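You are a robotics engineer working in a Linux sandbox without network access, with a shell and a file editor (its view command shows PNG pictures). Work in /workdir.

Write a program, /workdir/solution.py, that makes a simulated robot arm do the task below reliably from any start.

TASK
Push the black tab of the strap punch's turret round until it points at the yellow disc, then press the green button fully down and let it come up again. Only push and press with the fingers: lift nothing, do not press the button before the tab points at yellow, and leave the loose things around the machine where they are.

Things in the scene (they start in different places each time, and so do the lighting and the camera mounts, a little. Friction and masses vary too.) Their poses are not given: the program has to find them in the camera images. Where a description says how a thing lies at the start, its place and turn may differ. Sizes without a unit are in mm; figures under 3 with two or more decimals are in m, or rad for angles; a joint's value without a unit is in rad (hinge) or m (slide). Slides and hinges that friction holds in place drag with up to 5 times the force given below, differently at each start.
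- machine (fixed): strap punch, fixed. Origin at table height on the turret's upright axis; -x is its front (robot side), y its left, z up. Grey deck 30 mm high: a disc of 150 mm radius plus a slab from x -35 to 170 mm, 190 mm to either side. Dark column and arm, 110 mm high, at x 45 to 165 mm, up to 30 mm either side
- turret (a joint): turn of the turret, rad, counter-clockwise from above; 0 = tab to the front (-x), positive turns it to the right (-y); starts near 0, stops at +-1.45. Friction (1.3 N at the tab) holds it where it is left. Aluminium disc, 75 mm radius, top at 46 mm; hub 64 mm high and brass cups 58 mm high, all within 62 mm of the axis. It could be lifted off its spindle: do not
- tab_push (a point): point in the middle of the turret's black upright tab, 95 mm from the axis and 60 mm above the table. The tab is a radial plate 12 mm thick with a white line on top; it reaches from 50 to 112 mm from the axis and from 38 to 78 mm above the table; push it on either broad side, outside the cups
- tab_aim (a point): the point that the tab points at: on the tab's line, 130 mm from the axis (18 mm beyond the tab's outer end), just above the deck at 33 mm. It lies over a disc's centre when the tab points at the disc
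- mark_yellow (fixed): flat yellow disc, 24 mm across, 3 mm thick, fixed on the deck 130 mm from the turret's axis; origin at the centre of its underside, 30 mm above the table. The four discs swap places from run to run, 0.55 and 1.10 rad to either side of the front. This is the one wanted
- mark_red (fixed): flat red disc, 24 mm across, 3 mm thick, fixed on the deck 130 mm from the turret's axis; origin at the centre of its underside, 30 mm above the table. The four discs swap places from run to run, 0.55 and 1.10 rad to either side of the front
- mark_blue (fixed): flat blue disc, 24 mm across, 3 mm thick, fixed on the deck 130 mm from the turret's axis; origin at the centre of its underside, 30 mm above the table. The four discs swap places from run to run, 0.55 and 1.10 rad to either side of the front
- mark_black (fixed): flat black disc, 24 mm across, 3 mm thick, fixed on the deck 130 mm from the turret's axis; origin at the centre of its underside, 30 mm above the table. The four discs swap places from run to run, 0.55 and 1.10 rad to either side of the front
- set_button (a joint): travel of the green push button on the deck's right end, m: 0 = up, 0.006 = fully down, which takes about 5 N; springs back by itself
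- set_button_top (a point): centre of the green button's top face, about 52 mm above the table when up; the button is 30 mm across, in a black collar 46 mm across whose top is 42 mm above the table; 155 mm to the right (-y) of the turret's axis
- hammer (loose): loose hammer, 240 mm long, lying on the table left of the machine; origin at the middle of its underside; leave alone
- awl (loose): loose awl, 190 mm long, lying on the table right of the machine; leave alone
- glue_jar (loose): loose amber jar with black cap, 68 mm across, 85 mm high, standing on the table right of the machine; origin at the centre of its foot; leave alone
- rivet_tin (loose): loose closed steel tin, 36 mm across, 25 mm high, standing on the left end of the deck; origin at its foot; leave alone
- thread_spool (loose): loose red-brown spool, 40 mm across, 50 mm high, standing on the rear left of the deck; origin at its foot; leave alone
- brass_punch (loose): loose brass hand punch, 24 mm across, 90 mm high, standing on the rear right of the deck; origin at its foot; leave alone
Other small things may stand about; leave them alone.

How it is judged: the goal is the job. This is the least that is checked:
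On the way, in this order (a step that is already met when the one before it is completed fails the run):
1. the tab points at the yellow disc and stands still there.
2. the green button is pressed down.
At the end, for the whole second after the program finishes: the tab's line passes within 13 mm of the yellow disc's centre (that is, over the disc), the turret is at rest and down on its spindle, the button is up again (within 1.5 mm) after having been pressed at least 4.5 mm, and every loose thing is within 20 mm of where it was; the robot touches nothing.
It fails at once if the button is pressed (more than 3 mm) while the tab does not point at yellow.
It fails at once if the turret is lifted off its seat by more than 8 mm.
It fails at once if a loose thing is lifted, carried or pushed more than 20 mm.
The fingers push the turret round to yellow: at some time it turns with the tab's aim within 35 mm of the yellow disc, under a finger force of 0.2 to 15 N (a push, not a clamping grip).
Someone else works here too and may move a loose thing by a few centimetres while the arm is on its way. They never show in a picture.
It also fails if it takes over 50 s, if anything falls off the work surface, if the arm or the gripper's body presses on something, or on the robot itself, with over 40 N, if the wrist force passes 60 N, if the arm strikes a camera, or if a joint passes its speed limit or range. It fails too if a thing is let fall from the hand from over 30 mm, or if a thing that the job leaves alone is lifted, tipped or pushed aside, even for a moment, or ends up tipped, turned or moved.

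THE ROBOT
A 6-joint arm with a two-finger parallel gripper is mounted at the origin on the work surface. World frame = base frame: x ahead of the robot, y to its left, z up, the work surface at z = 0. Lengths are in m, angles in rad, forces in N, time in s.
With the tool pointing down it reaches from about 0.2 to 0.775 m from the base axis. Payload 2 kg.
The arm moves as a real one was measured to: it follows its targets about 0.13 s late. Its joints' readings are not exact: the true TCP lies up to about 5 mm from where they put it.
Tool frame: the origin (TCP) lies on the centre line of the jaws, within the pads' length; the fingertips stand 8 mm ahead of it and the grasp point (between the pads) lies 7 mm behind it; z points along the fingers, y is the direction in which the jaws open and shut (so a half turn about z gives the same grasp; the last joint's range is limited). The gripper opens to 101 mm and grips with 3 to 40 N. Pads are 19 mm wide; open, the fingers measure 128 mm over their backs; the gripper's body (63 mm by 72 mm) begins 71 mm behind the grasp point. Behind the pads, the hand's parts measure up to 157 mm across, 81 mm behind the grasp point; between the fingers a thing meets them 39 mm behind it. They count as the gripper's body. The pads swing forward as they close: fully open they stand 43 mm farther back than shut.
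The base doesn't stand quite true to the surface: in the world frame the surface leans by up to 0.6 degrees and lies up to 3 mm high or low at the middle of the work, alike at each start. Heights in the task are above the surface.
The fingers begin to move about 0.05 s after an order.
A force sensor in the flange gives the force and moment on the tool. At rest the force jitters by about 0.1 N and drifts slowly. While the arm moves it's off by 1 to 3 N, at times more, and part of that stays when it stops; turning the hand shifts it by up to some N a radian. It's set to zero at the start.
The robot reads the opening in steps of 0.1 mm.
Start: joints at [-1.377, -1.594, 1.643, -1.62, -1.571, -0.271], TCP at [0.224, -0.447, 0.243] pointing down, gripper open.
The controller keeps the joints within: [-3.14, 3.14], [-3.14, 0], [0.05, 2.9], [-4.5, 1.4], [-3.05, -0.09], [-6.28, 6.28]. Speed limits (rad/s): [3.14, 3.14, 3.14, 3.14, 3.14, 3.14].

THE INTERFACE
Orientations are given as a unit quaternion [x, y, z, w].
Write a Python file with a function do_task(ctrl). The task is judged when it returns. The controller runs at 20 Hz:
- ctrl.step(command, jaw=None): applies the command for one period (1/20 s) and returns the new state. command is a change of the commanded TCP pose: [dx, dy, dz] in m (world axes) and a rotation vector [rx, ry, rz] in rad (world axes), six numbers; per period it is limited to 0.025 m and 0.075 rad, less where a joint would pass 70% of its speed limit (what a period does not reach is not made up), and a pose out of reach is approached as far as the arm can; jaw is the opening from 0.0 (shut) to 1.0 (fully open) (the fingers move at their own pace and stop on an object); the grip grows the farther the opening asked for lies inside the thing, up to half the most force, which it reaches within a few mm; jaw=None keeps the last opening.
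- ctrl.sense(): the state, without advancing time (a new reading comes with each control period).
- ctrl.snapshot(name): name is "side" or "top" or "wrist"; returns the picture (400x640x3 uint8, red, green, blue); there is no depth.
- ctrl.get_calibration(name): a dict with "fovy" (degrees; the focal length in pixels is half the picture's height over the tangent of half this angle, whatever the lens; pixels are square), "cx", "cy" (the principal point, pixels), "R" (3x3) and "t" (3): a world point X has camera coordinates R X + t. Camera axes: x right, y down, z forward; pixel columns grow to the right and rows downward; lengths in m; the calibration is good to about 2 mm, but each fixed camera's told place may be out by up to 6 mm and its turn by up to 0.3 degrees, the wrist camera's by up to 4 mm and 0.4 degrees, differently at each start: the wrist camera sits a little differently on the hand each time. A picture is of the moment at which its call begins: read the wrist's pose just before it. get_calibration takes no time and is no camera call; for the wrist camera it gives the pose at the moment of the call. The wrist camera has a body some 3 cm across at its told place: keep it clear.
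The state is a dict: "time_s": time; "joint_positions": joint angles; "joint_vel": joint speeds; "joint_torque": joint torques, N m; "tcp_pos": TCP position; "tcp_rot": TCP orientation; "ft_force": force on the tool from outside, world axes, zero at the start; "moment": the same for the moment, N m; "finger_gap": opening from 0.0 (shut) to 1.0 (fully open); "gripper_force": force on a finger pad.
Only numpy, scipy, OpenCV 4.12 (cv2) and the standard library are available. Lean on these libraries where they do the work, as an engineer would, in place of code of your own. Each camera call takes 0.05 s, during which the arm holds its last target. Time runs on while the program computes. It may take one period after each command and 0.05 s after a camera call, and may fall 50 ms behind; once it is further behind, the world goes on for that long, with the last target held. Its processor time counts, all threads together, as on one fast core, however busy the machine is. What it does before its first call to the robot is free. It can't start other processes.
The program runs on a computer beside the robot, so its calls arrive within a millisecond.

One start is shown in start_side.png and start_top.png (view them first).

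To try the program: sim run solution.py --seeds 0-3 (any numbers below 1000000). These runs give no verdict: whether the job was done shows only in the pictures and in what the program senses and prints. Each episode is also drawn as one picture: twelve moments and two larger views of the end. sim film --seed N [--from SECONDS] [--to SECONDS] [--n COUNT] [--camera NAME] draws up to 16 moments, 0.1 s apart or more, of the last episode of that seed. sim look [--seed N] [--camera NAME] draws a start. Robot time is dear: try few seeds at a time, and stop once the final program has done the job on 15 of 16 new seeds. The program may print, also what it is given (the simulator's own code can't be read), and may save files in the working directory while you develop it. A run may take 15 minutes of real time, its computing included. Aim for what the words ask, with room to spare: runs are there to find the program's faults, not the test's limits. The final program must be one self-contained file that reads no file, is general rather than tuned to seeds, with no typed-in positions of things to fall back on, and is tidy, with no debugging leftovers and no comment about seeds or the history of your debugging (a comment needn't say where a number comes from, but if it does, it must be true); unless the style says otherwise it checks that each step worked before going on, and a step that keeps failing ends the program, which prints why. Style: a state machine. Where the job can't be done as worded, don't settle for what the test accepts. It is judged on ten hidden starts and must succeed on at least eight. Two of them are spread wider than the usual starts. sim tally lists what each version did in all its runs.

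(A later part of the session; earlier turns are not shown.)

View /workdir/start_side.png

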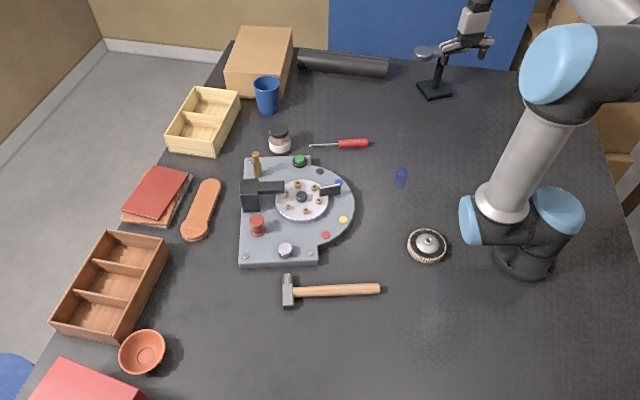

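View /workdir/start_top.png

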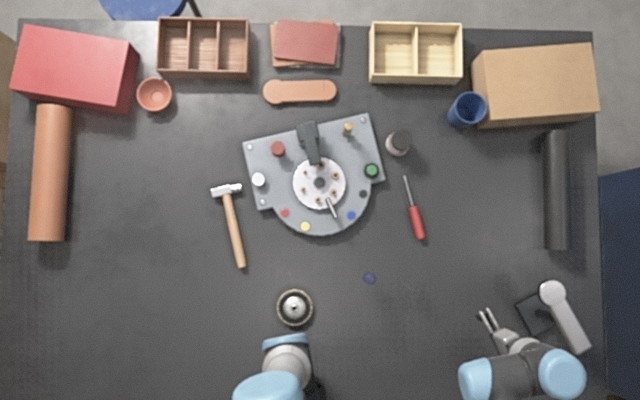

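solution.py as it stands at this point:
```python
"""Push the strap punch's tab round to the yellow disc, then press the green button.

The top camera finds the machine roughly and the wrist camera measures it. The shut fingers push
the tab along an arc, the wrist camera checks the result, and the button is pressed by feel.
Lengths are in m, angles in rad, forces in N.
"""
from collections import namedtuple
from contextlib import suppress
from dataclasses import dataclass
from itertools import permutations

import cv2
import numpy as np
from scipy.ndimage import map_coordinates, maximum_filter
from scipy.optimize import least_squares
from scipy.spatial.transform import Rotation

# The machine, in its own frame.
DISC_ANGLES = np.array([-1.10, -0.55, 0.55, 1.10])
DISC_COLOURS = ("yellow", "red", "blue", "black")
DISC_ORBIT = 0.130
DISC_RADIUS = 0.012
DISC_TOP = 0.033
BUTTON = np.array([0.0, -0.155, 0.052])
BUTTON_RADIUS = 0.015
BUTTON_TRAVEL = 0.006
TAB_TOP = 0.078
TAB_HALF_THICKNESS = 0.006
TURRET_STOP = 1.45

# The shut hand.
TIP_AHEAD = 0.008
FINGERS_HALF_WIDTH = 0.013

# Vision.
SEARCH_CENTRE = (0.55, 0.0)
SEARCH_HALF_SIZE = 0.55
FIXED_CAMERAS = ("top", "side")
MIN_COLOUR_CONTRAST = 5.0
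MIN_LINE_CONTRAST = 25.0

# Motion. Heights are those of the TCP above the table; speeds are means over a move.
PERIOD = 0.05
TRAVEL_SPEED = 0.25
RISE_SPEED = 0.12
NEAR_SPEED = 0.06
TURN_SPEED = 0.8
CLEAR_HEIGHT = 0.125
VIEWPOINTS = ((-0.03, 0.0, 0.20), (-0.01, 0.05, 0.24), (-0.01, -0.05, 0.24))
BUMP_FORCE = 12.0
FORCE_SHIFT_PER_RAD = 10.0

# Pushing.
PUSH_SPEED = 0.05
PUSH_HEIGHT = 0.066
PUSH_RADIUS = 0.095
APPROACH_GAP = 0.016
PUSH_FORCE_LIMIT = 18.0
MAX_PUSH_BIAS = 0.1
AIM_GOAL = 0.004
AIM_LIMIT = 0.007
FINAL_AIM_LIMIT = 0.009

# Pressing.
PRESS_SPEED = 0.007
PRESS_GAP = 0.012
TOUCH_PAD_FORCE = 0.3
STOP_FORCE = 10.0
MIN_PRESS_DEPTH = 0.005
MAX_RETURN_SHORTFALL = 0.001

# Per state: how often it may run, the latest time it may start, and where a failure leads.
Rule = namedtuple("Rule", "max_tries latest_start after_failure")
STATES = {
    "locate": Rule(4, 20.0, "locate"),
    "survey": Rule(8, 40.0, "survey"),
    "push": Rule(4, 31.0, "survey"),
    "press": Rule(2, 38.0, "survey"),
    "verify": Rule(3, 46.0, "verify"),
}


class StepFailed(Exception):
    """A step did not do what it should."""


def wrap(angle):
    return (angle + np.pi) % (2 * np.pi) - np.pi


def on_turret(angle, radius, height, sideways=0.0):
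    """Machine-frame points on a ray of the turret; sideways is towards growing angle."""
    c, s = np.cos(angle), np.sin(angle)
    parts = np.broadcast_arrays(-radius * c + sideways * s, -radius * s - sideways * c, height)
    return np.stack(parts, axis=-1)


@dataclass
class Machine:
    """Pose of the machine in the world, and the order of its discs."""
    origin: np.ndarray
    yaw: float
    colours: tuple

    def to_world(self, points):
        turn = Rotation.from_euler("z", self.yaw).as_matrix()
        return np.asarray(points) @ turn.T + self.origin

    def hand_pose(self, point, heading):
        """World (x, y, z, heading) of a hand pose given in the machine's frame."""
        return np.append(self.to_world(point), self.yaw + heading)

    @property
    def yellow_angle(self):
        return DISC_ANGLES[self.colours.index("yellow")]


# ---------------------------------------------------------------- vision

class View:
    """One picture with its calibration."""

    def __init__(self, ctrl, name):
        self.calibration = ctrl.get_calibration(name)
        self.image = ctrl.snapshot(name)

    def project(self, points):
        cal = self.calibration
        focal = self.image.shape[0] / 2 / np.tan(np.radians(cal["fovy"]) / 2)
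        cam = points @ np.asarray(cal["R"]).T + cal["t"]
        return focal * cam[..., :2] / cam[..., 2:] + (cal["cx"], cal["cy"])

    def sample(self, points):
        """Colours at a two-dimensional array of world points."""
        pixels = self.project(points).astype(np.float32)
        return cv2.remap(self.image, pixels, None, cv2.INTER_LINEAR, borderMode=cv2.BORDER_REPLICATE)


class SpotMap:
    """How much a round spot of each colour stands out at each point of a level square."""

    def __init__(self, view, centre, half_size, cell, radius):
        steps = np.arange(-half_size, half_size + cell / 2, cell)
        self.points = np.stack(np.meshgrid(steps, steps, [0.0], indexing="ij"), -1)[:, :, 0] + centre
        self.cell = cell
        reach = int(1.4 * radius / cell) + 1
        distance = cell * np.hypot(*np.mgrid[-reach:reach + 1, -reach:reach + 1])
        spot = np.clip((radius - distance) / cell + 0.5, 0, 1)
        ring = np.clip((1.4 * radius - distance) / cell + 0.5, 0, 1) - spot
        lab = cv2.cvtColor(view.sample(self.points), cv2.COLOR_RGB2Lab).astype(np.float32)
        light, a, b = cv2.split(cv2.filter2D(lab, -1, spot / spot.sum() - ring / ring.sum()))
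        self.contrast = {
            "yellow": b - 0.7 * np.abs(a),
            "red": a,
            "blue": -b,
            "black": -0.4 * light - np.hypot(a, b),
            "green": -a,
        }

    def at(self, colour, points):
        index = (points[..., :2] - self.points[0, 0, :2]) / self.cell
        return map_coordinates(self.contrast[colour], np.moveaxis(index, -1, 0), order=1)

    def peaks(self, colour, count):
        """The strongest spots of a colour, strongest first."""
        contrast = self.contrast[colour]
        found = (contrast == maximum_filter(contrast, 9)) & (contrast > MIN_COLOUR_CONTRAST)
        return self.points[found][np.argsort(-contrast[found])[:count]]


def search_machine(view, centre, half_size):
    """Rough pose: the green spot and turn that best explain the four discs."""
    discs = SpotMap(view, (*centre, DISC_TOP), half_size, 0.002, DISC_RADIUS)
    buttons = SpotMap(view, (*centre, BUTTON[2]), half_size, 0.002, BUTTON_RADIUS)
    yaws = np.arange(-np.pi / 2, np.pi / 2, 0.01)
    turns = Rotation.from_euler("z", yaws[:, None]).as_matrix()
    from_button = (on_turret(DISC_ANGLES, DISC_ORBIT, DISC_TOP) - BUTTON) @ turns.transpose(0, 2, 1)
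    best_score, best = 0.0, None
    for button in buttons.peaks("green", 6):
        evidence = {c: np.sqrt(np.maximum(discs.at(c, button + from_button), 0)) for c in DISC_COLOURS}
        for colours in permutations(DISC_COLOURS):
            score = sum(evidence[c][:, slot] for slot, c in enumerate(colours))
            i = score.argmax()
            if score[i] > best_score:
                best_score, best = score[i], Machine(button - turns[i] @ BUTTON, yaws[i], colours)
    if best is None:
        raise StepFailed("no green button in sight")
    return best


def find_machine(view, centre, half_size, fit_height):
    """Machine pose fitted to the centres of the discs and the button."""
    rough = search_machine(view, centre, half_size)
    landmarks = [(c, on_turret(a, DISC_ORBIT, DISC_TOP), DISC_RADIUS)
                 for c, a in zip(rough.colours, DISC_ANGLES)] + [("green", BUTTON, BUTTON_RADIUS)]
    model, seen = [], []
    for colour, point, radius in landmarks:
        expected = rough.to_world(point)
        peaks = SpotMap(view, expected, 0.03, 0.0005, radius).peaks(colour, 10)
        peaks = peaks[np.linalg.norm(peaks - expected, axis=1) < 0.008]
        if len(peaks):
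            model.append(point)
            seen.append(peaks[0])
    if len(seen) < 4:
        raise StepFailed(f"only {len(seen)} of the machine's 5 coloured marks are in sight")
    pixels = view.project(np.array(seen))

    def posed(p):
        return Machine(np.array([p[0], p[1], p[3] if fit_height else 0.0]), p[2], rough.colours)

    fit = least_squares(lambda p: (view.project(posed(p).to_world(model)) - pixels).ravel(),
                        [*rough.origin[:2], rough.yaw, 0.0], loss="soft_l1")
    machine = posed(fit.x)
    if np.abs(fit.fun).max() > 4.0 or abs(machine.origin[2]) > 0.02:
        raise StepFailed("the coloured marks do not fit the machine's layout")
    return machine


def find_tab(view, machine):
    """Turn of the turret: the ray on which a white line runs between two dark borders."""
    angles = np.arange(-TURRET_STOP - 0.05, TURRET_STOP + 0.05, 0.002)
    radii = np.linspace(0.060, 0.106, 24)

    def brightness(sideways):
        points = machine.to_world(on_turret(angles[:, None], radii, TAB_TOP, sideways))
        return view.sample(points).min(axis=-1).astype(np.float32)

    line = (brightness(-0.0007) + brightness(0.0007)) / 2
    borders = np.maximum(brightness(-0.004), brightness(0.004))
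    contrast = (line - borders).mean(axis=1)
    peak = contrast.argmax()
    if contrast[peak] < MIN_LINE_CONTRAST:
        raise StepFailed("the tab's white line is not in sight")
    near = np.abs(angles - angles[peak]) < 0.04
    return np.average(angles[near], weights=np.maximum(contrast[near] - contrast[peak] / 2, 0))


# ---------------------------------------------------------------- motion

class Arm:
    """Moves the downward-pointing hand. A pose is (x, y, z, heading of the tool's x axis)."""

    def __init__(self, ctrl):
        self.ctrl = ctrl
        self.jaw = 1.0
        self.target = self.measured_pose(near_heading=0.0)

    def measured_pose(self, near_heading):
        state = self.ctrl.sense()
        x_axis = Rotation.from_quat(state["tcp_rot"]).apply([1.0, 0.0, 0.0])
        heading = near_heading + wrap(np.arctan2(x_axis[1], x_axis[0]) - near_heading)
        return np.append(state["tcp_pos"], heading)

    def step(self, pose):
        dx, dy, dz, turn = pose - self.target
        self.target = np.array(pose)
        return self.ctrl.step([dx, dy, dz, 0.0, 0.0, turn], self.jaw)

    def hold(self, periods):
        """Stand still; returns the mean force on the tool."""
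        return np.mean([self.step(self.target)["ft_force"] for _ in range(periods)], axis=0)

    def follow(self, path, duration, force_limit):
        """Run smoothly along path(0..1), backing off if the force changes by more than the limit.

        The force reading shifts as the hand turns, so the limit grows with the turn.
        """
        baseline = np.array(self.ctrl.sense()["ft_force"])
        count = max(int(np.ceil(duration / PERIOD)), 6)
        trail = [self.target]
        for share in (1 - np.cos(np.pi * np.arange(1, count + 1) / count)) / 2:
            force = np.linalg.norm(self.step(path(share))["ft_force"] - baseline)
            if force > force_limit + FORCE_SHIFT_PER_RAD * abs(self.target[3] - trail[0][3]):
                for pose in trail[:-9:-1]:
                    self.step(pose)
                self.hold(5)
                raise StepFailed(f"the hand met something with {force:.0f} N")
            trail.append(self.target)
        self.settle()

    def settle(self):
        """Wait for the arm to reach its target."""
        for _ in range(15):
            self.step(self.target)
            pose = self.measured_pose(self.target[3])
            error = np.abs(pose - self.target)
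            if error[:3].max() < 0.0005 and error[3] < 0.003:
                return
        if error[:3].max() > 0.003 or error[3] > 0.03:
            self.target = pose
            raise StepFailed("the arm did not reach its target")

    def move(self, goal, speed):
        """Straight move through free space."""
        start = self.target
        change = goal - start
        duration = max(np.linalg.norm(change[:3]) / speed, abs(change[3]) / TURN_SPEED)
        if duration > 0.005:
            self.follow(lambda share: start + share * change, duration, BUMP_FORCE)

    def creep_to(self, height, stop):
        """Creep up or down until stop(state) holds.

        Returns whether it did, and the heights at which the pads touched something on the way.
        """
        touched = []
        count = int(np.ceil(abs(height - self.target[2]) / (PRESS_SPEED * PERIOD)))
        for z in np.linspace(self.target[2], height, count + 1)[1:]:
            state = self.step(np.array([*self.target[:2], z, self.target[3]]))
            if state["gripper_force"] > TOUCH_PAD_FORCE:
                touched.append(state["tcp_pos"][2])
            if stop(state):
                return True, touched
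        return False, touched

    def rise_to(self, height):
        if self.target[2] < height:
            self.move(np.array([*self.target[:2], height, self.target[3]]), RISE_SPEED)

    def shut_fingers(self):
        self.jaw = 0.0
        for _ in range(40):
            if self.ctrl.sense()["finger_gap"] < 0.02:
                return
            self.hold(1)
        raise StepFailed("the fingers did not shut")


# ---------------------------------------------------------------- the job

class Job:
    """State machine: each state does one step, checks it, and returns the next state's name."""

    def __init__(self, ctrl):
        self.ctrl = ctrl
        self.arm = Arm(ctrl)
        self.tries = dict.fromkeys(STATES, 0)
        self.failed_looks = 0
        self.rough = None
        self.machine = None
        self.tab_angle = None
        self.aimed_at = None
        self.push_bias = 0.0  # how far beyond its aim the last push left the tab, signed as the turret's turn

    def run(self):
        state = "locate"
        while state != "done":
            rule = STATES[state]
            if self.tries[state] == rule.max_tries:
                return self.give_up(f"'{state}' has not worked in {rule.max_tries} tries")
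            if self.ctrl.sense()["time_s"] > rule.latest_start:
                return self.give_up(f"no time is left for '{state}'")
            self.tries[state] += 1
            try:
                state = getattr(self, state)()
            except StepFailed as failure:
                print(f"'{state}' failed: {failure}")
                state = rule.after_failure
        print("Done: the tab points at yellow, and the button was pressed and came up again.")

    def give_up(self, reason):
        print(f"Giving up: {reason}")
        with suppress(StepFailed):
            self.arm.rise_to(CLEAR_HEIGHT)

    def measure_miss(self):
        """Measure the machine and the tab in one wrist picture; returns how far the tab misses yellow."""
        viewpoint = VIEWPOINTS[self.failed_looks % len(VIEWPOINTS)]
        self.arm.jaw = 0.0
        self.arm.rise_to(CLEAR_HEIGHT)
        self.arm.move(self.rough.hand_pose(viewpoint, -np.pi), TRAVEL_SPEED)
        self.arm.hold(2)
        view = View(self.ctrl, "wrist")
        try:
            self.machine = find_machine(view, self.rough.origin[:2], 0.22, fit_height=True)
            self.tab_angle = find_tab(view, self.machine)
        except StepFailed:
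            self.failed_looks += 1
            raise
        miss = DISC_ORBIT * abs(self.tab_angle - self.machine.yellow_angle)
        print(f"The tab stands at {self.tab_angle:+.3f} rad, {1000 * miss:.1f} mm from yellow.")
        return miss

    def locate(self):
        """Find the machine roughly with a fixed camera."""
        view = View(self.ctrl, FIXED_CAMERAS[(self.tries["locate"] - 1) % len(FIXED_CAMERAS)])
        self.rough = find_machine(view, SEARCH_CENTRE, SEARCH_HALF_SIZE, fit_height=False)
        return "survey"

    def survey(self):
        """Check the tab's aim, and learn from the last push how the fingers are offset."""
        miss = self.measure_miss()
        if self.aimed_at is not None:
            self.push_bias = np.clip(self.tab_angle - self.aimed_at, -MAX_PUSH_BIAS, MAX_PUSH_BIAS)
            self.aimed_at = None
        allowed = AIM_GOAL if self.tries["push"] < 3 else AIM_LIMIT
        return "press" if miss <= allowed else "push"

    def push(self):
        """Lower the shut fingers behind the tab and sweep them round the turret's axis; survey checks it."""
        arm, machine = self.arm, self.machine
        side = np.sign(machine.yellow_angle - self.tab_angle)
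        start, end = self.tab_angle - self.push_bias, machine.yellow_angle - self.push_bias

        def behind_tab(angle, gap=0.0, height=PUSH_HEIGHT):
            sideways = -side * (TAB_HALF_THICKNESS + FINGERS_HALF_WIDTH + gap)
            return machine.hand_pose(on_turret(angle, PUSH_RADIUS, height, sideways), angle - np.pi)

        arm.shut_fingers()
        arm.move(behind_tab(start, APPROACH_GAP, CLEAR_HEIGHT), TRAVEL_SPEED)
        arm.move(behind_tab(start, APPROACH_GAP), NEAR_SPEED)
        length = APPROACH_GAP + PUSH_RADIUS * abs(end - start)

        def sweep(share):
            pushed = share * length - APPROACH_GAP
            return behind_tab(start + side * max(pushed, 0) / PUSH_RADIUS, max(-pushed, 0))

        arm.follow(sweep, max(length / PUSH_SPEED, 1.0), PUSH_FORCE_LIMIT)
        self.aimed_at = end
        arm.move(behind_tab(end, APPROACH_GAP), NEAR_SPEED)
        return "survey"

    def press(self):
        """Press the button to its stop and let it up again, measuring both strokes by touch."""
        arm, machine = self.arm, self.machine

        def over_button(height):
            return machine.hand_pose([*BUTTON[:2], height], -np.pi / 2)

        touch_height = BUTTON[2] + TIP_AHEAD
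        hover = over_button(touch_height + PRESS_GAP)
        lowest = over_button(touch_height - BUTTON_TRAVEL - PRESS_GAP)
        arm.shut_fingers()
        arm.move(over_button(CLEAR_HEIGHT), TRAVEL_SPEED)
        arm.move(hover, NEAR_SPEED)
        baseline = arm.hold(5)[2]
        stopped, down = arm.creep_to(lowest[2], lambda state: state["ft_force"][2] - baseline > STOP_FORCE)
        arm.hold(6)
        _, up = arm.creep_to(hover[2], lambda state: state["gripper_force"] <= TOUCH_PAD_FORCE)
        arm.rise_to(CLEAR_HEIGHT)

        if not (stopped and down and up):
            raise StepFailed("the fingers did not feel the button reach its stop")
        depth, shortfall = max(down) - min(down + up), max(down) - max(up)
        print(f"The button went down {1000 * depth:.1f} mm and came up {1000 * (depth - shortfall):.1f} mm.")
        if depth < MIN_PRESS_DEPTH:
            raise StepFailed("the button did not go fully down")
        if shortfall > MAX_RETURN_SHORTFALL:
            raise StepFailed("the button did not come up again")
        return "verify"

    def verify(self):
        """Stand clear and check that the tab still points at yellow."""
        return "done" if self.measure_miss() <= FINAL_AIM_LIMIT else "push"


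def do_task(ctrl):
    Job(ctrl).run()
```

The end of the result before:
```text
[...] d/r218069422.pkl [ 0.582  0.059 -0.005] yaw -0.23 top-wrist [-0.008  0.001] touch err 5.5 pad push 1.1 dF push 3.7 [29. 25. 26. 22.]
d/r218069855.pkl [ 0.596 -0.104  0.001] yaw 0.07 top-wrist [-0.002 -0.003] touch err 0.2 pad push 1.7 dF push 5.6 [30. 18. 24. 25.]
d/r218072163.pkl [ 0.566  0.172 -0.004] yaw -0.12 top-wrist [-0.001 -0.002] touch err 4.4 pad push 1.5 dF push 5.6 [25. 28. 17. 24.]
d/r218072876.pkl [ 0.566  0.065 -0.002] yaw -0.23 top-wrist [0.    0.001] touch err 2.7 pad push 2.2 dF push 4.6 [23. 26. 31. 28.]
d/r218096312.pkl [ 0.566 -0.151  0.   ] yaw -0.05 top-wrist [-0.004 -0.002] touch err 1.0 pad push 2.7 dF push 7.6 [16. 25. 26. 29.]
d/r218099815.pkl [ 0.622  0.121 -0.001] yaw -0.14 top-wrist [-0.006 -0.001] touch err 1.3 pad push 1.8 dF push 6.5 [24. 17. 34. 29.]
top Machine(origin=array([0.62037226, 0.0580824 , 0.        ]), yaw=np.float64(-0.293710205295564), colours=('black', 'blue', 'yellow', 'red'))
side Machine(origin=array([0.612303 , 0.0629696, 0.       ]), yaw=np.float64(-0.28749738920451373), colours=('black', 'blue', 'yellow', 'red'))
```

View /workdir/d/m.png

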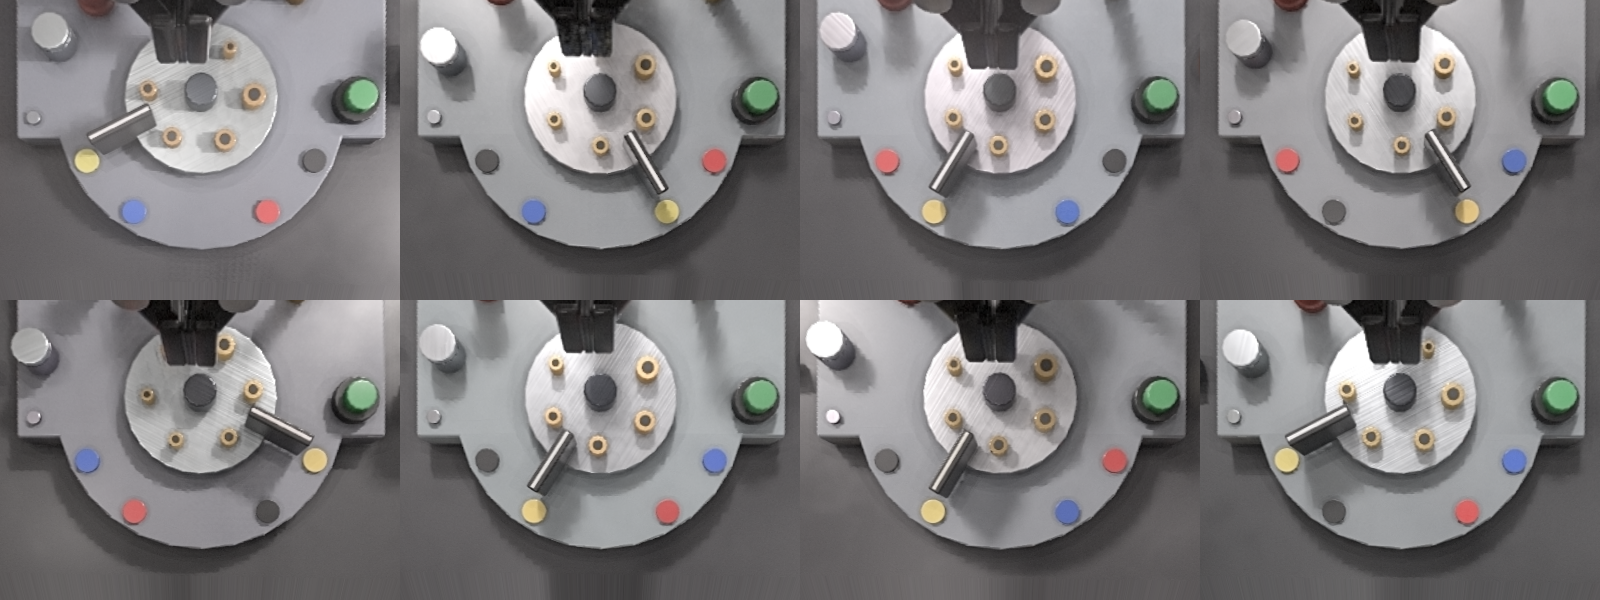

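```bash
cd /workdir; python3 - <<'E'
s=open('solution.py').read()
def rep(a,b):
    global s
    assert s.count(a)==1,a
    s=s.replace(a,b)
rep('''        """World (x, y, z, heading) of a hand pose given in the machine's frame."""
        return np.append(self.to_world(point), self.yaw + heading)''','''        """World (x, y, z, heading) of a hand pose given in the machine's frame.

        The fitted height is mostly the camera's mounting error, so it is left out here.
        """
        return np.array([*self.to_world(point)[:2], point[2], self.yaw + heading])''')
rep("TRAVEL_SPEED = 0.25","TRAVEL_SPEED = 0.19")
rep("TURN_SPEED = 0.8","TURN_SPEED = 0.65")
rep("PRESS_SPEED = 0.007","PRESS_SPEED = 0.0055")
rep("PRESS_GAP = 0.012","PRESS_GAP = 0.010")
rep("STOP_FORCE = 10.0","STOP_FORCE = 9.0")
rep('Rule(4, 31.0,','Rule(4, 30.0,')
rep('Rule(2, 38.0,','Rule(2, 37.0,')
rep('Rule(3, 46.0,','Rule(3, 46.0,')
rep('''        self.push_bias = 0.0  # how far beyond its aim the last push left the tab, signed as the turret's turn''','''        self.push_bias = 0.0  # where the last push left the tab, minus where it was aimed''')
open('solution.py','w').write(s)
E
cat solution.py tail.py > dev.py; cat >> dev.py <<'E'
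_ft=find_tab; _n=[0]; _fm=find_machine; _k=[0]
def find_tab(v,m):
    _n[0]+=1; a=_ft(v,m); print('   true reading',round(a,3))
    if _n[0] in (1,3): raise StepFailed('injected')
    return a
def find_machine(*a,**k):
    _k[0]+=1
    if _k[0]==1: raise StepFailed('injected')
    return _fm(*a,**k)
_p=Job.push
def push(self):
    if self.tries['push']==1: self.machine.origin[1]+=0.007
    return _p(self)
Job.push=push
E
sim run dev.py --seeds 8-9
```

```text
seed 8: ran (39.55 s, 1.5 s of it while the program computed)
  peaks (forces smoothed over 0.04 s; joint_speed as a share of its limit): {'wrist_N': 17.18, 'joint_speed': 0.49}
  printed:
    'locate' failed: injected
       true reading -0.079
    'survey' failed: injected
       true reading -0.075
    The tab stands at -0.075 rad, 81.3 mm from yellow.
       true reading 0.52
    'survey' failed: injected
       true reading 0.516
    The tab stands at +0.516 rad, 4.4 mm from yellow.
       true reading 0.603
    The tab stands at +0.603 rad, 6.9 mm from yellow.
       true reading 0.553
    The tab stands at +0.553 rad, 0.3 mm from yellow.
    The button went down 6.2 mm and came up 6.1 mm.
       true reading 0.553
    The tab stands at +0.553 rad, 0.4 mm from yellow.
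    Done: the tab points at yellow, and the button was pressed and came up again.
    d/r218207688.pkl
seed 9: ran (28.41 s, 1.71 s of it while the program computed)
  peaks (forces smoothed over 0.04 s; joint_speed as a share of its limit): {'wrist_N': 16.84, 'joint_speed': 0.5}
  printed:
    'locate' failed: injected
    'locate' failed: only 3 of the machine's 5 coloured marks are in sight
       true reading 0.293
    'survey' failed: injected
       true reading 0.296
    The tab stands at +0.296 rad, 104.6 mm from yellow.
       true reading 1.091
    'survey' failed: injected
       true reading 1.091
    The tab stands at +1.091 rad, 1.1 mm from yellow.
    The button went down 6.3 mm and came up 6.1 mm.
       true reading 1.091
    The tab stands at +1.091 rad, 1.2 mm from yellow.
    Done: the tab points at yellow, and the button was pressed and came up again.
    d/r218197582.pkl
seed 8 drawn, picture: /workdir/pics/film_12_8.png
seed 9 drawn, picture: /workdir/pics/film_12_9.png
2 run
```

```bash
cd /workdir; sed -n '1,85p;205,440p' solution.py; python3 -m pyflakes solution.py 2>&1 | head; awk 'length>115' solution.py
```

```bash
cd /workdir; sim run solution.py --seeds 1000-1007
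```

```text
"""Push the strap punch's tab round to the yellow disc, then press the green button.

The top camera finds the machine roughly and the wrist camera measures it. The shut fingers push
the tab along an arc, the wrist camera checks the result, and the button is pressed by feel.
Lengths are in m, angles in rad, forces in N.
"""
from collections import namedtuple
from contextlib import suppress
from dataclasses import dataclass
from itertools import permutations

import cv2
import numpy as np
from scipy.ndimage import map_coordinates, maximum_filter
from scipy.optimize import least_squares
from scipy.spatial.transform import Rotation

# The machine, in its own frame.
DISC_ANGLES = np.array([-1.10, -0.55, 0.55, 1.10])
DISC_COLOURS = ("yellow", "red", "blue", "black")
DISC_ORBIT = 0.130
DISC_RADIUS = 0.012
DISC_TOP = 0.033
BUTTON = np.array([0.0, -0.155, 0.052])
BUTTON_RADIUS = 0.015
BUTTON_TRAVEL = 0.006
TAB_TOP = 0.078
TAB_HALF_THICKNESS = 0.006
TURRET_STOP = 1.45

# The shut hand.
TIP_AHEAD = 0.008
FINGERS_HALF_WIDTH = 0.013

# Vision.
SEARCH_CENTRE = (0.55, 0.0)
SEARCH_HALF_SIZE = 0.55
FIXED_CAMERAS = ("top", "side")
MIN_COLOUR_CONTRAST = 5.0
MIN_LINE_CONTRAST = 25.0

# Motion. Heights are those of the TCP above the table; speeds are means over a move.
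PERIOD = 0.05
TRAVEL_SPEED = 0.19
RISE_SPEED = 0.12
NEAR_SPEED = 0.06
TURN_SPEED = 0.65
CLEAR_HEIGHT = 0.125
VIEWPOINTS = ((-0.03, 0.0, 0.20), (-0.01, 0.05, 0.24), (-0.01, -0.05, 0.24))
BUMP_FORCE = 12.0
FORCE_SHIFT_PER_RAD = 10.0

# Pushing.
PUSH_SPEED = 0.05
PUSH_HEIGHT = 0.066
PUSH_RADIUS = 0.095
APPROACH_GAP = 0.016
PUSH_FORCE_LIMIT = 18.0
MAX_PUSH_BIAS = 0.1
AIM_GOAL = 0.004
AIM_LIMIT = 0.007
FINAL_AIM_LIMIT = 0.009

# Pressing.
PRESS_SPEED = 0.0055
PRESS_GAP = 0.010
TOUCH_PAD_FORCE = 0.3
STOP_FORCE = 9.0
MIN_PRESS_DEPTH = 0.005
MAX_RETURN_SHORTFALL = 0.001

# Per state: how often it may run, the latest time it may start, and where a failure leads.
Rule = namedtuple("Rule", "max_tries latest_start after_failure")
STATES = {
    "locate": Rule(4, 20.0, "locate"),
    "survey": Rule(8, 40.0, "survey"),
    "push": Rule(4, 30.0, "survey"),
    "press": Rule(2, 37.0, "survey"),
    "verify": Rule(3, 46.0, "verify"),
}


class StepFailed(Exception):
    """A step did not do what it should."""

            model.append(point)
            seen.append(peaks[0])
    if len(seen) < 4:
        raise StepFailed(f"only {len(seen)} of the machine's 5 coloured marks are in sight")
    pixels = view.project(np.array(seen))

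    def posed(p):
        return Machine(np.array([p[0], p[1], p[3] if fit_height else 0.0]), p[2], rough.colours)

    fit = least_squares(lambda p: (view.project(posed(p).to_world(model)) - pixels).ravel(),
                        [*rough.origin[:2], rough.yaw, 0.0], loss="soft_l1")
    machine = posed(fit.x)
    if np.abs(fit.fun).max() > 4.0 or abs(machine.origin[2]) > 0.02:
        raise StepFailed("the coloured marks do not fit the machine's layout")
    return machine


def find_tab(view, machine):
    """Turn of the turret: the ray on which a white line runs between two dark borders."""
    angles = np.arange(-TURRET_STOP - 0.05, TURRET_STOP + 0.05, 0.002)
    radii = np.linspace(0.060, 0.106, 24)

    def brightness(sideways):
        points = machine.to_world(on_turret(angles[:, None], radii, TAB_TOP, sideways))
        return view.sample(points).min(axis=-1).astype(np.float32)

    line = (brightness(-0.0007) + brightness(0.0007)) / 2
    borders = np.maximum(brightness(-0.004), brightness(0.004))
    contrast = (line - borders).mean(axis=1)
    peak = contrast.argmax()
    if contrast[peak] < MIN_LINE_CONTRAST:
        raise StepFailed("the tab's white line is not in sight")
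    near = np.abs(angles - angles[peak]) < 0.04
    return np.average(angles[near], weights=np.maximum(contrast[near] - contrast[peak] / 2, 0))


# ---------------------------------------------------------------- motion

class Arm:
    """Moves the downward-pointing hand. A pose is (x, y, z, heading of the tool's x axis)."""

    def __init__(self, ctrl):
        self.ctrl = ctrl
        self.jaw = 1.0
        self.target = self.measured_pose(near_heading=0.0)

    def measured_pose(self, near_heading):
        state = self.ctrl.sense()
        x_axis = Rotation.from_quat(state["tcp_rot"]).apply([1.0, 0.0, 0.0])
        heading = near_heading + wrap(np.arctan2(x_axis[1], x_axis[0]) - near_heading)
        return np.append(state["tcp_pos"], heading)

    def step(self, pose):
        dx, dy, dz, turn = pose - self.target
        self.target = np.array(pose)
        return self.ctrl.step([dx, dy, dz, 0.0, 0.0, turn], self.jaw)

    def hold(self, periods):
        """Stand still; returns the mean force on the tool."""
        return np.mean([self.step(self.target)["ft_force"] for _ in range(periods)], axis=0)

    def follow(self, path, duration, force_limit):
        """Run smoothly along path(0..1), backing off if the force changes by more than the limit.

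        The force reading shifts as the hand turns, so the limit grows with the turn.
        """
        baseline = np.array(self.ctrl.sense()["ft_force"])
        count = max(int(np.ceil(duration / PERIOD)), 6)
        trail = [self.target]
        for share in (1 - np.cos(np.pi * np.arange(1, count + 1) / count)) / 2:
            force = np.linalg.norm(self.step(path(share))["ft_force"] - baseline)
            if force > force_limit + FORCE_SHIFT_PER_RAD * abs(self.target[3] - trail[0][3]):
                for pose in trail[:-9:-1]:
                    self.step(pose)
                self.hold(5)
                raise StepFailed(f"the hand met something with {force:.0f} N")
            trail.append(self.target)
        self.settle()

    def settle(self):
        """Wait for the arm to reach its target."""
        for _ in range(15):
            self.step(self.target)
            pose = self.measured_pose(self.target[3])
            error = np.abs(pose - self.target)
            if error[:3].max() < 0.0005 and error[3] < 0.003:
                return
        if error[:3].max() > 0.003 or error[3] > 0.03:
            self.target = pose
            raise StepFailed("the arm did not reach its target")

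    def move(self, goal, speed):
        """Straight move through free space."""
        start = self.target
        change = goal - start
        duration = max(np.linalg.norm(change[:3]) / speed, abs(change[3]) / TURN_SPEED)
        if duration > 0.005:
            self.follow(lambda share: start + share * change, duration, BUMP_FORCE)

    def creep_to(self, height, stop):
        """Creep up or down until stop(state) holds.

        Returns whether it did, and the heights at which the pads touched something on the way.
        """
        touched = []
        count = int(np.ceil(abs(height - self.target[2]) / (PRESS_SPEED * PERIOD)))
        for z in np.linspace(self.target[2], height, count + 1)[1:]:
            state = self.step(np.array([*self.target[:2], z, self.target[3]]))
            if state["gripper_force"] > TOUCH_PAD_FORCE:
                touched.append(state["tcp_pos"][2])
            if stop(state):
                return True, touched
        return False, touched

    def rise_to(self, height):
        if self.target[2] < height:
            self.move(np.array([*self.target[:2], height, self.target[3]]), RISE_SPEED)

    def shut_fingers(self):
        self.jaw = 0.0
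        for _ in range(40):
            if self.ctrl.sense()["finger_gap"] < 0.02:
                return
            self.hold(1)
        raise StepFailed("the fingers did not shut")


# ---------------------------------------------------------------- the job

class Job:
    """State machine: each state does one step, checks it, and returns the next state's name."""

    def __init__(self, ctrl):
        self.ctrl = ctrl
        self.arm = Arm(ctrl)
        self.tries = dict.fromkeys(STATES, 0)
        self.failed_looks = 0
        self.rough = None
        self.machine = None
        self.tab_angle = None
        self.aimed_at = None
        self.push_bias = 0.0  # where the last push left the tab, minus where it was aimed

    def run(self):
        state = "locate"
        while state != "done":
            rule = STATES[state]
            if self.tries[state] == rule.max_tries:
                return self.give_up(f"'{state}' has not worked in {rule.max_tries} tries")
            if self.ctrl.sense()["time_s"] > rule.latest_start:
                return self.give_up(f"no time is left for '{state}'")
            self.tries[state] += 1
            try:
                state = getattr(self, state)()
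            except StepFailed as failure:
                print(f"'{state}' failed: {failure}")
                state = rule.after_failure
        print("Done: the tab points at yellow, and the button was pressed and came up again.")

    def give_up(self, reason):
        print(f"Giving up: {reason}")
        with suppress(StepFailed):
            self.arm.rise_to(CLEAR_HEIGHT)

    def measure_miss(self):
        """Measure the machine and the tab in one wrist picture; returns how far the tab misses yellow."""
        viewpoint = VIEWPOINTS[self.failed_looks % len(VIEWPOINTS)]
        self.arm.jaw = 0.0
        self.arm.rise_to(CLEAR_HEIGHT)
        self.arm.move(self.rough.hand_pose(viewpoint, -np.pi), TRAVEL_SPEED)
        self.arm.hold(2)
        view = View(self.ctrl, "wrist")
        try:
            self.machine = find_machine(view, self.rough.origin[:2], 0.22, fit_height=True)
            self.tab_angle = find_tab(view, self.machine)
        except StepFailed:
            self.failed_looks += 1
            raise
        miss = DISC_ORBIT * abs(self.tab_angle - self.machine.yellow_angle)
        print(f"The tab stands at {self.tab_angle:+.3f} rad, {1000 * miss:.1f} mm from yellow.")
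        return miss

    def locate(self):
        """Find the machine roughly with a fixed camera."""
        view = View(self.ctrl, FIXED_CAMERAS[(self.tries["locate"] - 1) % len(FIXED_CAMERAS)])
        self.rough = find_machine(view, SEARCH_CENTRE, SEARCH_HALF_SIZE, fit_height=False)
        return "survey"

    def survey(self):
        """Check the tab's aim, and learn from the last push how the fingers are offset."""
        miss = self.measure_miss()
        if self.aimed_at is not None:
            self.push_bias = np.clip(self.tab_angle - self.aimed_at, -MAX_PUSH_BIAS, MAX_PUSH_BIAS)
            self.aimed_at = None
        allowed = AIM_GOAL if self.tries["push"] < 3 else AIM_LIMIT
        return "press" if miss <= allowed else "push"

    def push(self):
        """Lower the shut fingers behind the tab and sweep them round the turret's axis; survey checks it."""
        arm, machine = self.arm, self.machine
        side = np.sign(machine.yellow_angle - self.tab_angle)
        start, end = self.tab_angle - self.push_bias, machine.yellow_angle - self.push_bias

        def behind_tab(angle, gap=0.0, height=PUSH_HEIGHT):
            sideways = -side * (TAB_HALF_THICKNESS + FINGERS_HALF_WIDTH + gap)
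            return machine.hand_pose(on_turret(angle, PUSH_RADIUS, height, sideways), angle - np.pi)

        arm.shut_fingers()
        arm.move(behind_tab(start, APPROACH_GAP, CLEAR_HEIGHT), TRAVEL_SPEED)
        arm.move(behind_tab(start, APPROACH_GAP), NEAR_SPEED)
        length = APPROACH_GAP + PUSH_RADIUS * abs(end - start)

        def sweep(share):
            pushed = share * length - APPROACH_GAP
            return behind_tab(start + side * max(pushed, 0) / PUSH_RADIUS, max(-pushed, 0))

        arm.follow(sweep, max(length / PUSH_SPEED, 1.0), PUSH_FORCE_LIMIT)
        self.aimed_at = end
        arm.move(behind_tab(end, APPROACH_GAP), NEAR_SPEED)
        return "survey"

    def press(self):
        """Press the button to its stop and let it up again, measuring both strokes by touch."""
        arm, machine = self.arm, self.machine

        def over_button(height):
            return machine.hand_pose([*BUTTON[:2], height], -np.pi / 2)

        touch_height = BUTTON[2] + TIP_AHEAD
        hover = over_button(touch_height + PRESS_GAP)
        lowest = over_button(touch_height - BUTTON_TRAVEL - PRESS_GAP)
        arm.shut_fingers()
        arm.move(over_button(CLEAR_HEIGHT), TRAVEL_SPEED)
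        arm.move(hover, NEAR_SPEED)
        baseline = arm.hold(5)[2]
        stopped, down = arm.creep_to(lowest[2], lambda state: state["ft_force"][2] - baseline > STOP_FORCE)
```

```text
seed 1000: ran (24.52 s, 0.82 s of it while the program computed)
  peaks (forces smoothed over 0.04 s; joint_speed as a share of its limit): {'wrist_N': 18.85, 'joint_speed': 0.51}
  printed:
    The tab stands at +0.116 rad, 56.4 mm from yellow.
    The tab stands at +0.556 rad, 0.8 mm from yellow.
    The button went down 6.4 mm and came up 6.3 mm.
    The tab stands at +0.556 rad, 0.8 mm from yellow.
    Done: the tab points at yellow, and the button was pressed and came up again.
seed 1001: ran (26.16 s, 0.86 s of it while the program computed)
  peaks (forces smoothed over 0.04 s; joint_speed as a share of its limit): {'wrist_N': 16.06, 'joint_speed': 0.5}
  printed:
    The tab stands at +0.169 rad, 165.0 mm from yellow.
    The tab stands at -1.124 rad, 3.1 mm from yellow.
    The button went down 6.2 mm and came up 6.1 mm.
    The tab stands at -1.124 rad, 3.2 mm from yellow.
    Done: the tab points at yellow, and the button was pressed and came up again.
seed 1002: ran (24.11 s, 0.86 s of it while the program computed)
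  peaks (forces smoothed over 0.04 s; joint_speed as a share of its limit): {'wrist_N': 17.11, 'joint_speed': 0.51}
  printed:
    The tab stands at -0.104 rad, 85.0 mm from yellow.
    The tab stands at +0.563 rad, 1.7 mm from yellow.
    The button went down 6.3 mm and came up 6.3 mm.
    The tab stands at +0.563 rad, 1.7 mm from yellow.
    Done: the tab points at yellow, and the button was pressed and came up again.
seed 1003: ran (25.42 s, 0.82 s of it while the program computed)
  peaks (forces smoothed over 0.04 s; joint_speed as a share of its limit): {'wrist_N': 15.17, 'joint_speed': 0.51}
  printed:
    The tab stands at -0.258 rad, 109.5 mm from yellow.
    The tab stands at -1.105 rad, 0.6 mm from yellow.
    The button went down 6.2 mm and came up 6.2 mm.
    The tab stands at -1.105 rad, 0.7 mm from yellow.
    Done: the tab points at yellow, and the button was pressed and came up again.
seed 1004: ran (33.82 s, 0.72 s of it while the program computed)
  peaks (forces smoothed over 0.04 s; joint_speed as a share of its limit): {'wrist_N': 15.84, 'joint_speed': 0.48}
  printed:
    The tab stands at -0.069 rad, 152.0 mm from yellow.
    The tab stands at +1.143 rad, 5.5 mm from yellow.
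    The tab stands at +1.104 rad, 0.6 mm from yellow.
    The button went down 6.2 mm and came up 6.4 mm.
    The tab stands at +1.104 rad, 0.6 mm from yellow.
    Done: the tab points at yellow, and the button was pressed and came up again.
seed 1005: ran (34.13 s, 0.92 s of it while the program computed)
  peaks (forces smoothed over 0.04 s; joint_speed as a share of its limit): {'wrist_N': 18.67, 'joint_speed': 0.52}
  printed:
    The tab stands at +0.214 rad, 170.8 mm from yellow.
    The tab stands at -1.066 rad, 4.4 mm from yellow.
    The tab stands at -1.099 rad, 0.1 mm from yellow.
    The button went down 6.4 mm and came up 6.3 mm.
    The tab stands at -1.099 rad, 0.1 mm from yellow.
    Done: the tab points at yellow, and the button was pressed and came up again.
seed 1006: ran (26.72 s, 0.82 s of it while the program computed)
  peaks (forces smoothed over 0.04 s; joint_speed as a share of its limit): {'wrist_N': 15.91, 'joint_speed': 0.53}
  printed:
    The tab stands at +0.223 rad, 171.9 mm from yellow.
    The tab stands at -1.075 rad, 3.2 mm from yellow.
    The button went down 6.3 mm and came up 6.2 mm.
    The tab stands at -1.075 rad, 3.3 mm from yellow.
    Done: the tab points at yellow, and the button was pressed and came up again.
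seed 1007: ran (33.38 s, 0.78 s of it while the program computed)
  peaks (forces smoothed over 0.04 s; joint_speed as a share of its limit): {'wrist_N': 19.51, 'joint_speed': 0.49}
  printed:
    The tab stands at +0.131 rad, 160.1 mm from yellow.
    The tab stands at -1.066 rad, 4.5 mm from yellow.
    The tab stands at -1.102 rad, 0.3 mm from yellow.
    The button went down 6.2 mm and came up 6.4 mm.
    The tab stands at -1.103 rad, 0.4 mm from yellow.
    Done: the tab points at yellow, and the button was pressed and came up again.
seed 1000 drawn, picture: /workdir/pics/film_20_1000.png
seed 1001 drawn, picture: /workdir/pics/film_20_1001.png
seed 1002 drawn, picture: /workdir/pics/film_20_1002.png
seed 1003 drawn, picture: /workdir/pics/film_20_1003.png
seed 1004 drawn, picture: /workdir/pics/film_20_1004.png
seed 1005 drawn, picture: /workdir/pics/film_20_1005.png
seed 1006 drawn, picture: /workdir/pics/film_20_1006.png
seed 1007 drawn, picture: /workdir/pics/film_20_1007.png
8 run
```

```bash
cd /workdir; sim run solution.py --seeds 1008-1015; for s in $(seq 1000 1015); do sim look --seed $s --camera top; done | tr '\n' ' '; sim tally
```

```text
seed 1008: ran (25.64 s, 0.84 s of it while the program computed)
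  peaks (forces smoothed over 0.04 s; joint_speed as a share of its limit): {'wrist_N': 17.62, 'joint_speed': 0.51}
  printed:
    The tab stands at -0.155 rad, 122.9 mm from yellow.
    The tab stands at -1.072 rad, 3.6 mm from yellow.
    The button went down 6.3 mm and came up 6.2 mm.
    The tab stands at -1.072 rad, 3.6 mm from yellow.
    Done: the tab points at yellow, and the button was pressed and came up again.
seed 1009: ran (29.98 s, 0.88 s of it while the program computed)
  peaks (forces smoothed over 0.04 s; joint_speed as a share of its limit): {'wrist_N': 16.81, 'joint_speed': 0.45}
  printed:
    The tab stands at +0.136 rad, 53.8 mm from yellow.
    The tab stands at +0.603 rad, 6.9 mm from yellow.
    The tab stands at +0.542 rad, 1.1 mm from yellow.
    The button went down 6.2 mm and came up 6.3 mm.
    The tab stands at +0.542 rad, 1.0 mm from yellow.
    Done: the tab points at yellow, and the button was pressed and came up again.
seed 1010: ran (23.8 s, 0.8 s of it while the program computed)
  peaks (forces smoothed over 0.04 s; joint_speed as a share of its limit): {'wrist_N': 14.79, 'joint_speed': 0.48}
  printed:
    The tab stands at -0.239 rad, 40.4 mm from yellow.
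    The tab stands at -0.558 rad, 1.0 mm from yellow.
    The button went down 6.2 mm and came up 6.1 mm.
    The tab stands at -0.558 rad, 1.0 mm from yellow.
    Done: the tab points at yellow, and the button was pressed and came up again.
seed 1011: ran (34.46 s, 0.96 s of it while the program computed)
  peaks (forces smoothed over 0.04 s; joint_speed as a share of its limit): {'wrist_N': 18.49, 'joint_speed': 0.54}
  printed:
    The tab stands at -0.221 rad, 171.8 mm from yellow.
    The tab stands at +1.132 rad, 4.2 mm from yellow.
    The tab stands at +1.104 rad, 0.6 mm from yellow.
    The button went down 6.2 mm and came up 6.3 mm.
    The tab stands at +1.104 rad, 0.6 mm from yellow.
    Done: the tab points at yellow, and the button was pressed and came up again.
seed 1012: ran (25.72 s, 0.62 s of it while the program computed)
  peaks (forces smoothed over 0.04 s; joint_speed as a share of its limit): {'wrist_N': 16.83, 'joint_speed': 0.52}
  printed:
    The tab stands at +0.011 rad, 144.4 mm from yellow.
    The tab stands at -1.087 rad, 1.7 mm from yellow.
    The button went down 6.3 mm and came up 6.2 mm.
    The tab stands at -1.086 rad, 1.9 mm from yellow.
    Done: the tab points at yellow, and the button was pressed and came up again.
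seed 1013: ran (23.63 s, 0.78 s of it while the program computed)
  peaks (forces smoothed over 0.04 s; joint_speed as a share of its limit): {'wrist_N': 15.16, 'joint_speed': 0.49}
  printed:
    The tab stands at +0.066 rad, 62.9 mm from yellow.
    The tab stands at +0.580 rad, 3.9 mm from yellow.
    The button went down 6.2 mm and came up 6.3 mm.
    The tab stands at +0.580 rad, 4.0 mm from yellow.
    Done: the tab points at yellow, and the button was pressed and came up again.
seed 1014: ran (23.29 s, 0.84 s of it while the program computed)
  peaks (forces smoothed over 0.04 s; joint_speed as a share of its limit): {'wrist_N': 14.79, 'joint_speed': 0.5}
  printed:
    The tab stands at +0.120 rad, 55.9 mm from yellow.
    The tab stands at +0.578 rad, 3.7 mm from yellow.
    The button went down 6.3 mm and came up 6.3 mm.
    The tab stands at +0.578 rad, 3.7 mm from yellow.
    Done: the tab points at yellow, and the button was pressed and came up again.
seed 1015: ran (25.89 s, 0.84 s of it while the program computed)
  peaks (forces smoothed over 0.04 s; joint_speed as a share of its limit): {'wrist_N': 19.3, 'joint_speed': 0.51}
  printed:
    The tab stands at +0.088 rad, 154.4 mm from yellow.
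    The tab stands at -1.124 rad, 3.1 mm from yellow.
    The button went down 6.2 mm and came up 6.1 mm.
    The tab stands at -1.124 rad, 3.1 mm from yellow.
    Done: the tab points at yellow, and the button was pressed and came up again.
seed 1008 drawn, picture: /workdir/pics/film_28_1008.png
seed 1009 drawn, picture: /workdir/pics/film_28_1009.png
seed 1010 drawn, picture: /workdir/pics/film_28_1010.png
seed 1011 drawn, picture: /workdir/pics/film_28_1011.png
seed 1012 drawn, picture: /workdir/pics/film_28_1012.png
seed 1013 drawn, picture: /workdir/pics/film_28_1013.png
seed 1014 drawn, picture: /workdir/pics/film_28_1014.png
seed 1015 drawn, picture: /workdir/pics/film_28_1015.png
8 run
picture: /workdir/pics/look_8.png picture: /workdir/pics/look_9.png picture: /workdir/pics/look_10.png picture: /workdir/pics/look_11.png picture: /workdir/pics/look_12.png picture: /workdir/pics/look_13.png picture: /workdir/pics/look_14.png picture: /workdir/pics/look_15.png picture: /workdir/pics/look_16.png picture: /workdir/pics/look_17.png picture: /workdir/pics/look_18.png picture: /workdir/pics/look_19.png picture: /workdir/pics/look_20.png picture: /workdir/pics/look_21.png picture: /workdir/pics/look_22.png picture: /workdir/pics/look_23.png version 1, probe.py: 1 runs, on seeds 0; peak wrist force 0 N, highest fall 0 mm, largest shift of a thing to be left alone 0 mm
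version 2, probe.py: 1 runs, on seeds 0; peak wrist force 0 N, highest fall 0 mm, largest shift of a thing to be left alone 0 mm
version 3, dev.py: 2 runs, on seeds 0-1; peak wrist force 21 N, highest fall 0 mm, largest shift of a thing to be left alone 0 mm
version 4, dev.py: 6 runs, on seeds 2-7; peak wrist force 24 N, highest fall 0 mm, largest shift of a thing to be left alone 0 mm
version 5, dev.py: 2 runs, on seeds 8-9; peak wrist force 17 N, highest fall 0 mm, largest shift of a thing to be left alone 0 mm
version 6, solution.py as it stands: 16 runs, on seeds 1000-1015; peak wrist force 20 N, highest fall 0 mm, largest shift of a thing to be left alone 0 mm
```

```bash
cd /workdir; python3 -c "
import cv2,glob,numpy as np
t=[]
for s in range(1000,1016):
    im=cv2.imread(glob.glob(f'pics/film_*_{s}.png')[0])[675:1050,50:550].copy()
    cv2.putText(im,str(s),(5,40),0,.7,(0,255,255),2);t.append(cv2.resize(im,(440,330),interpolation=cv2.INTER_AREA))
cv2.imwrite('d/m.png',np.vstack([np.hstack(t[i:i+4]) for i in range(0,16,4)]))"; rm -f dev.py probe.py tail.py off.py off2.py an.py fl.py; ls
```

View /workdir/d/m.png

```text
d
pics
solution.py
start_side.png
start_top.png
```

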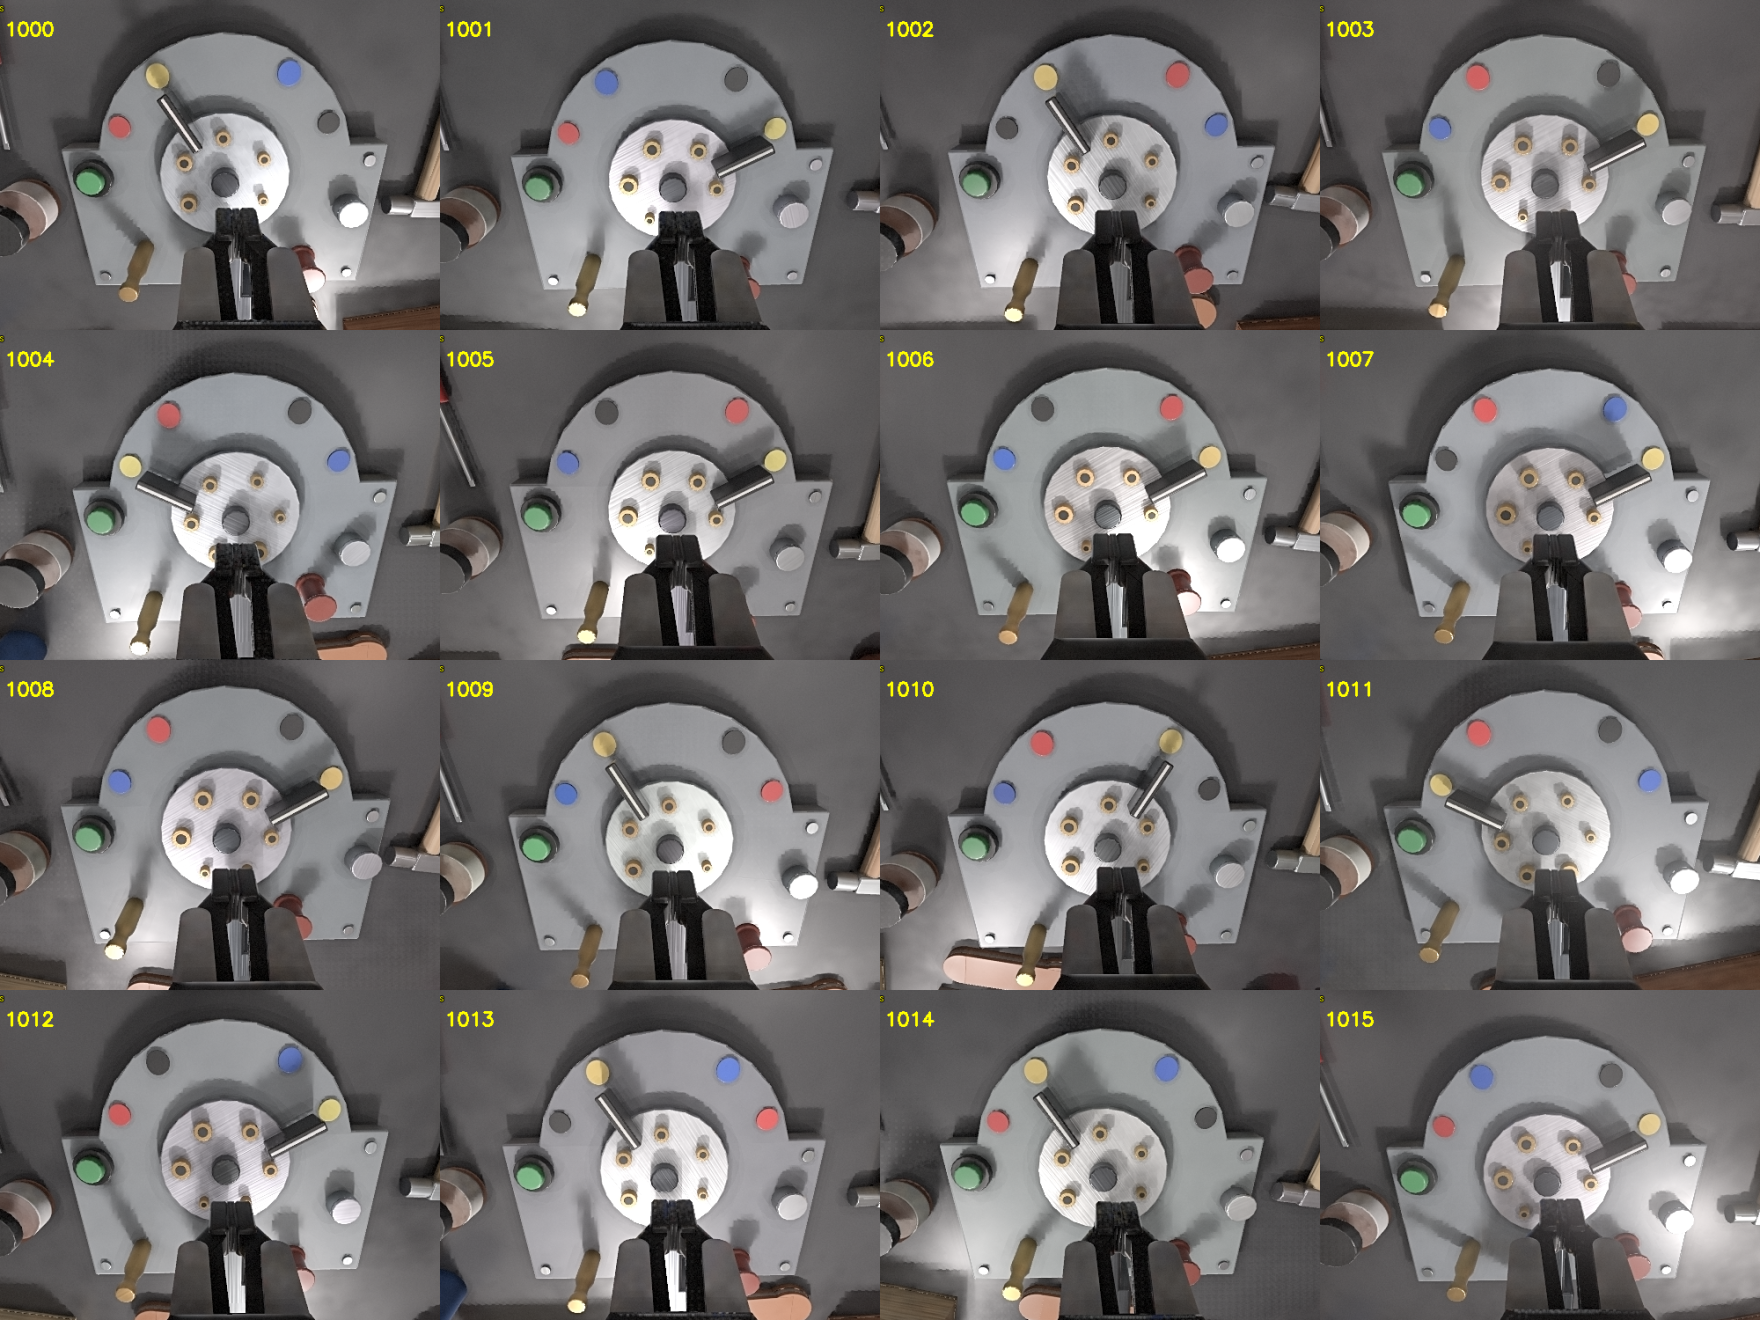

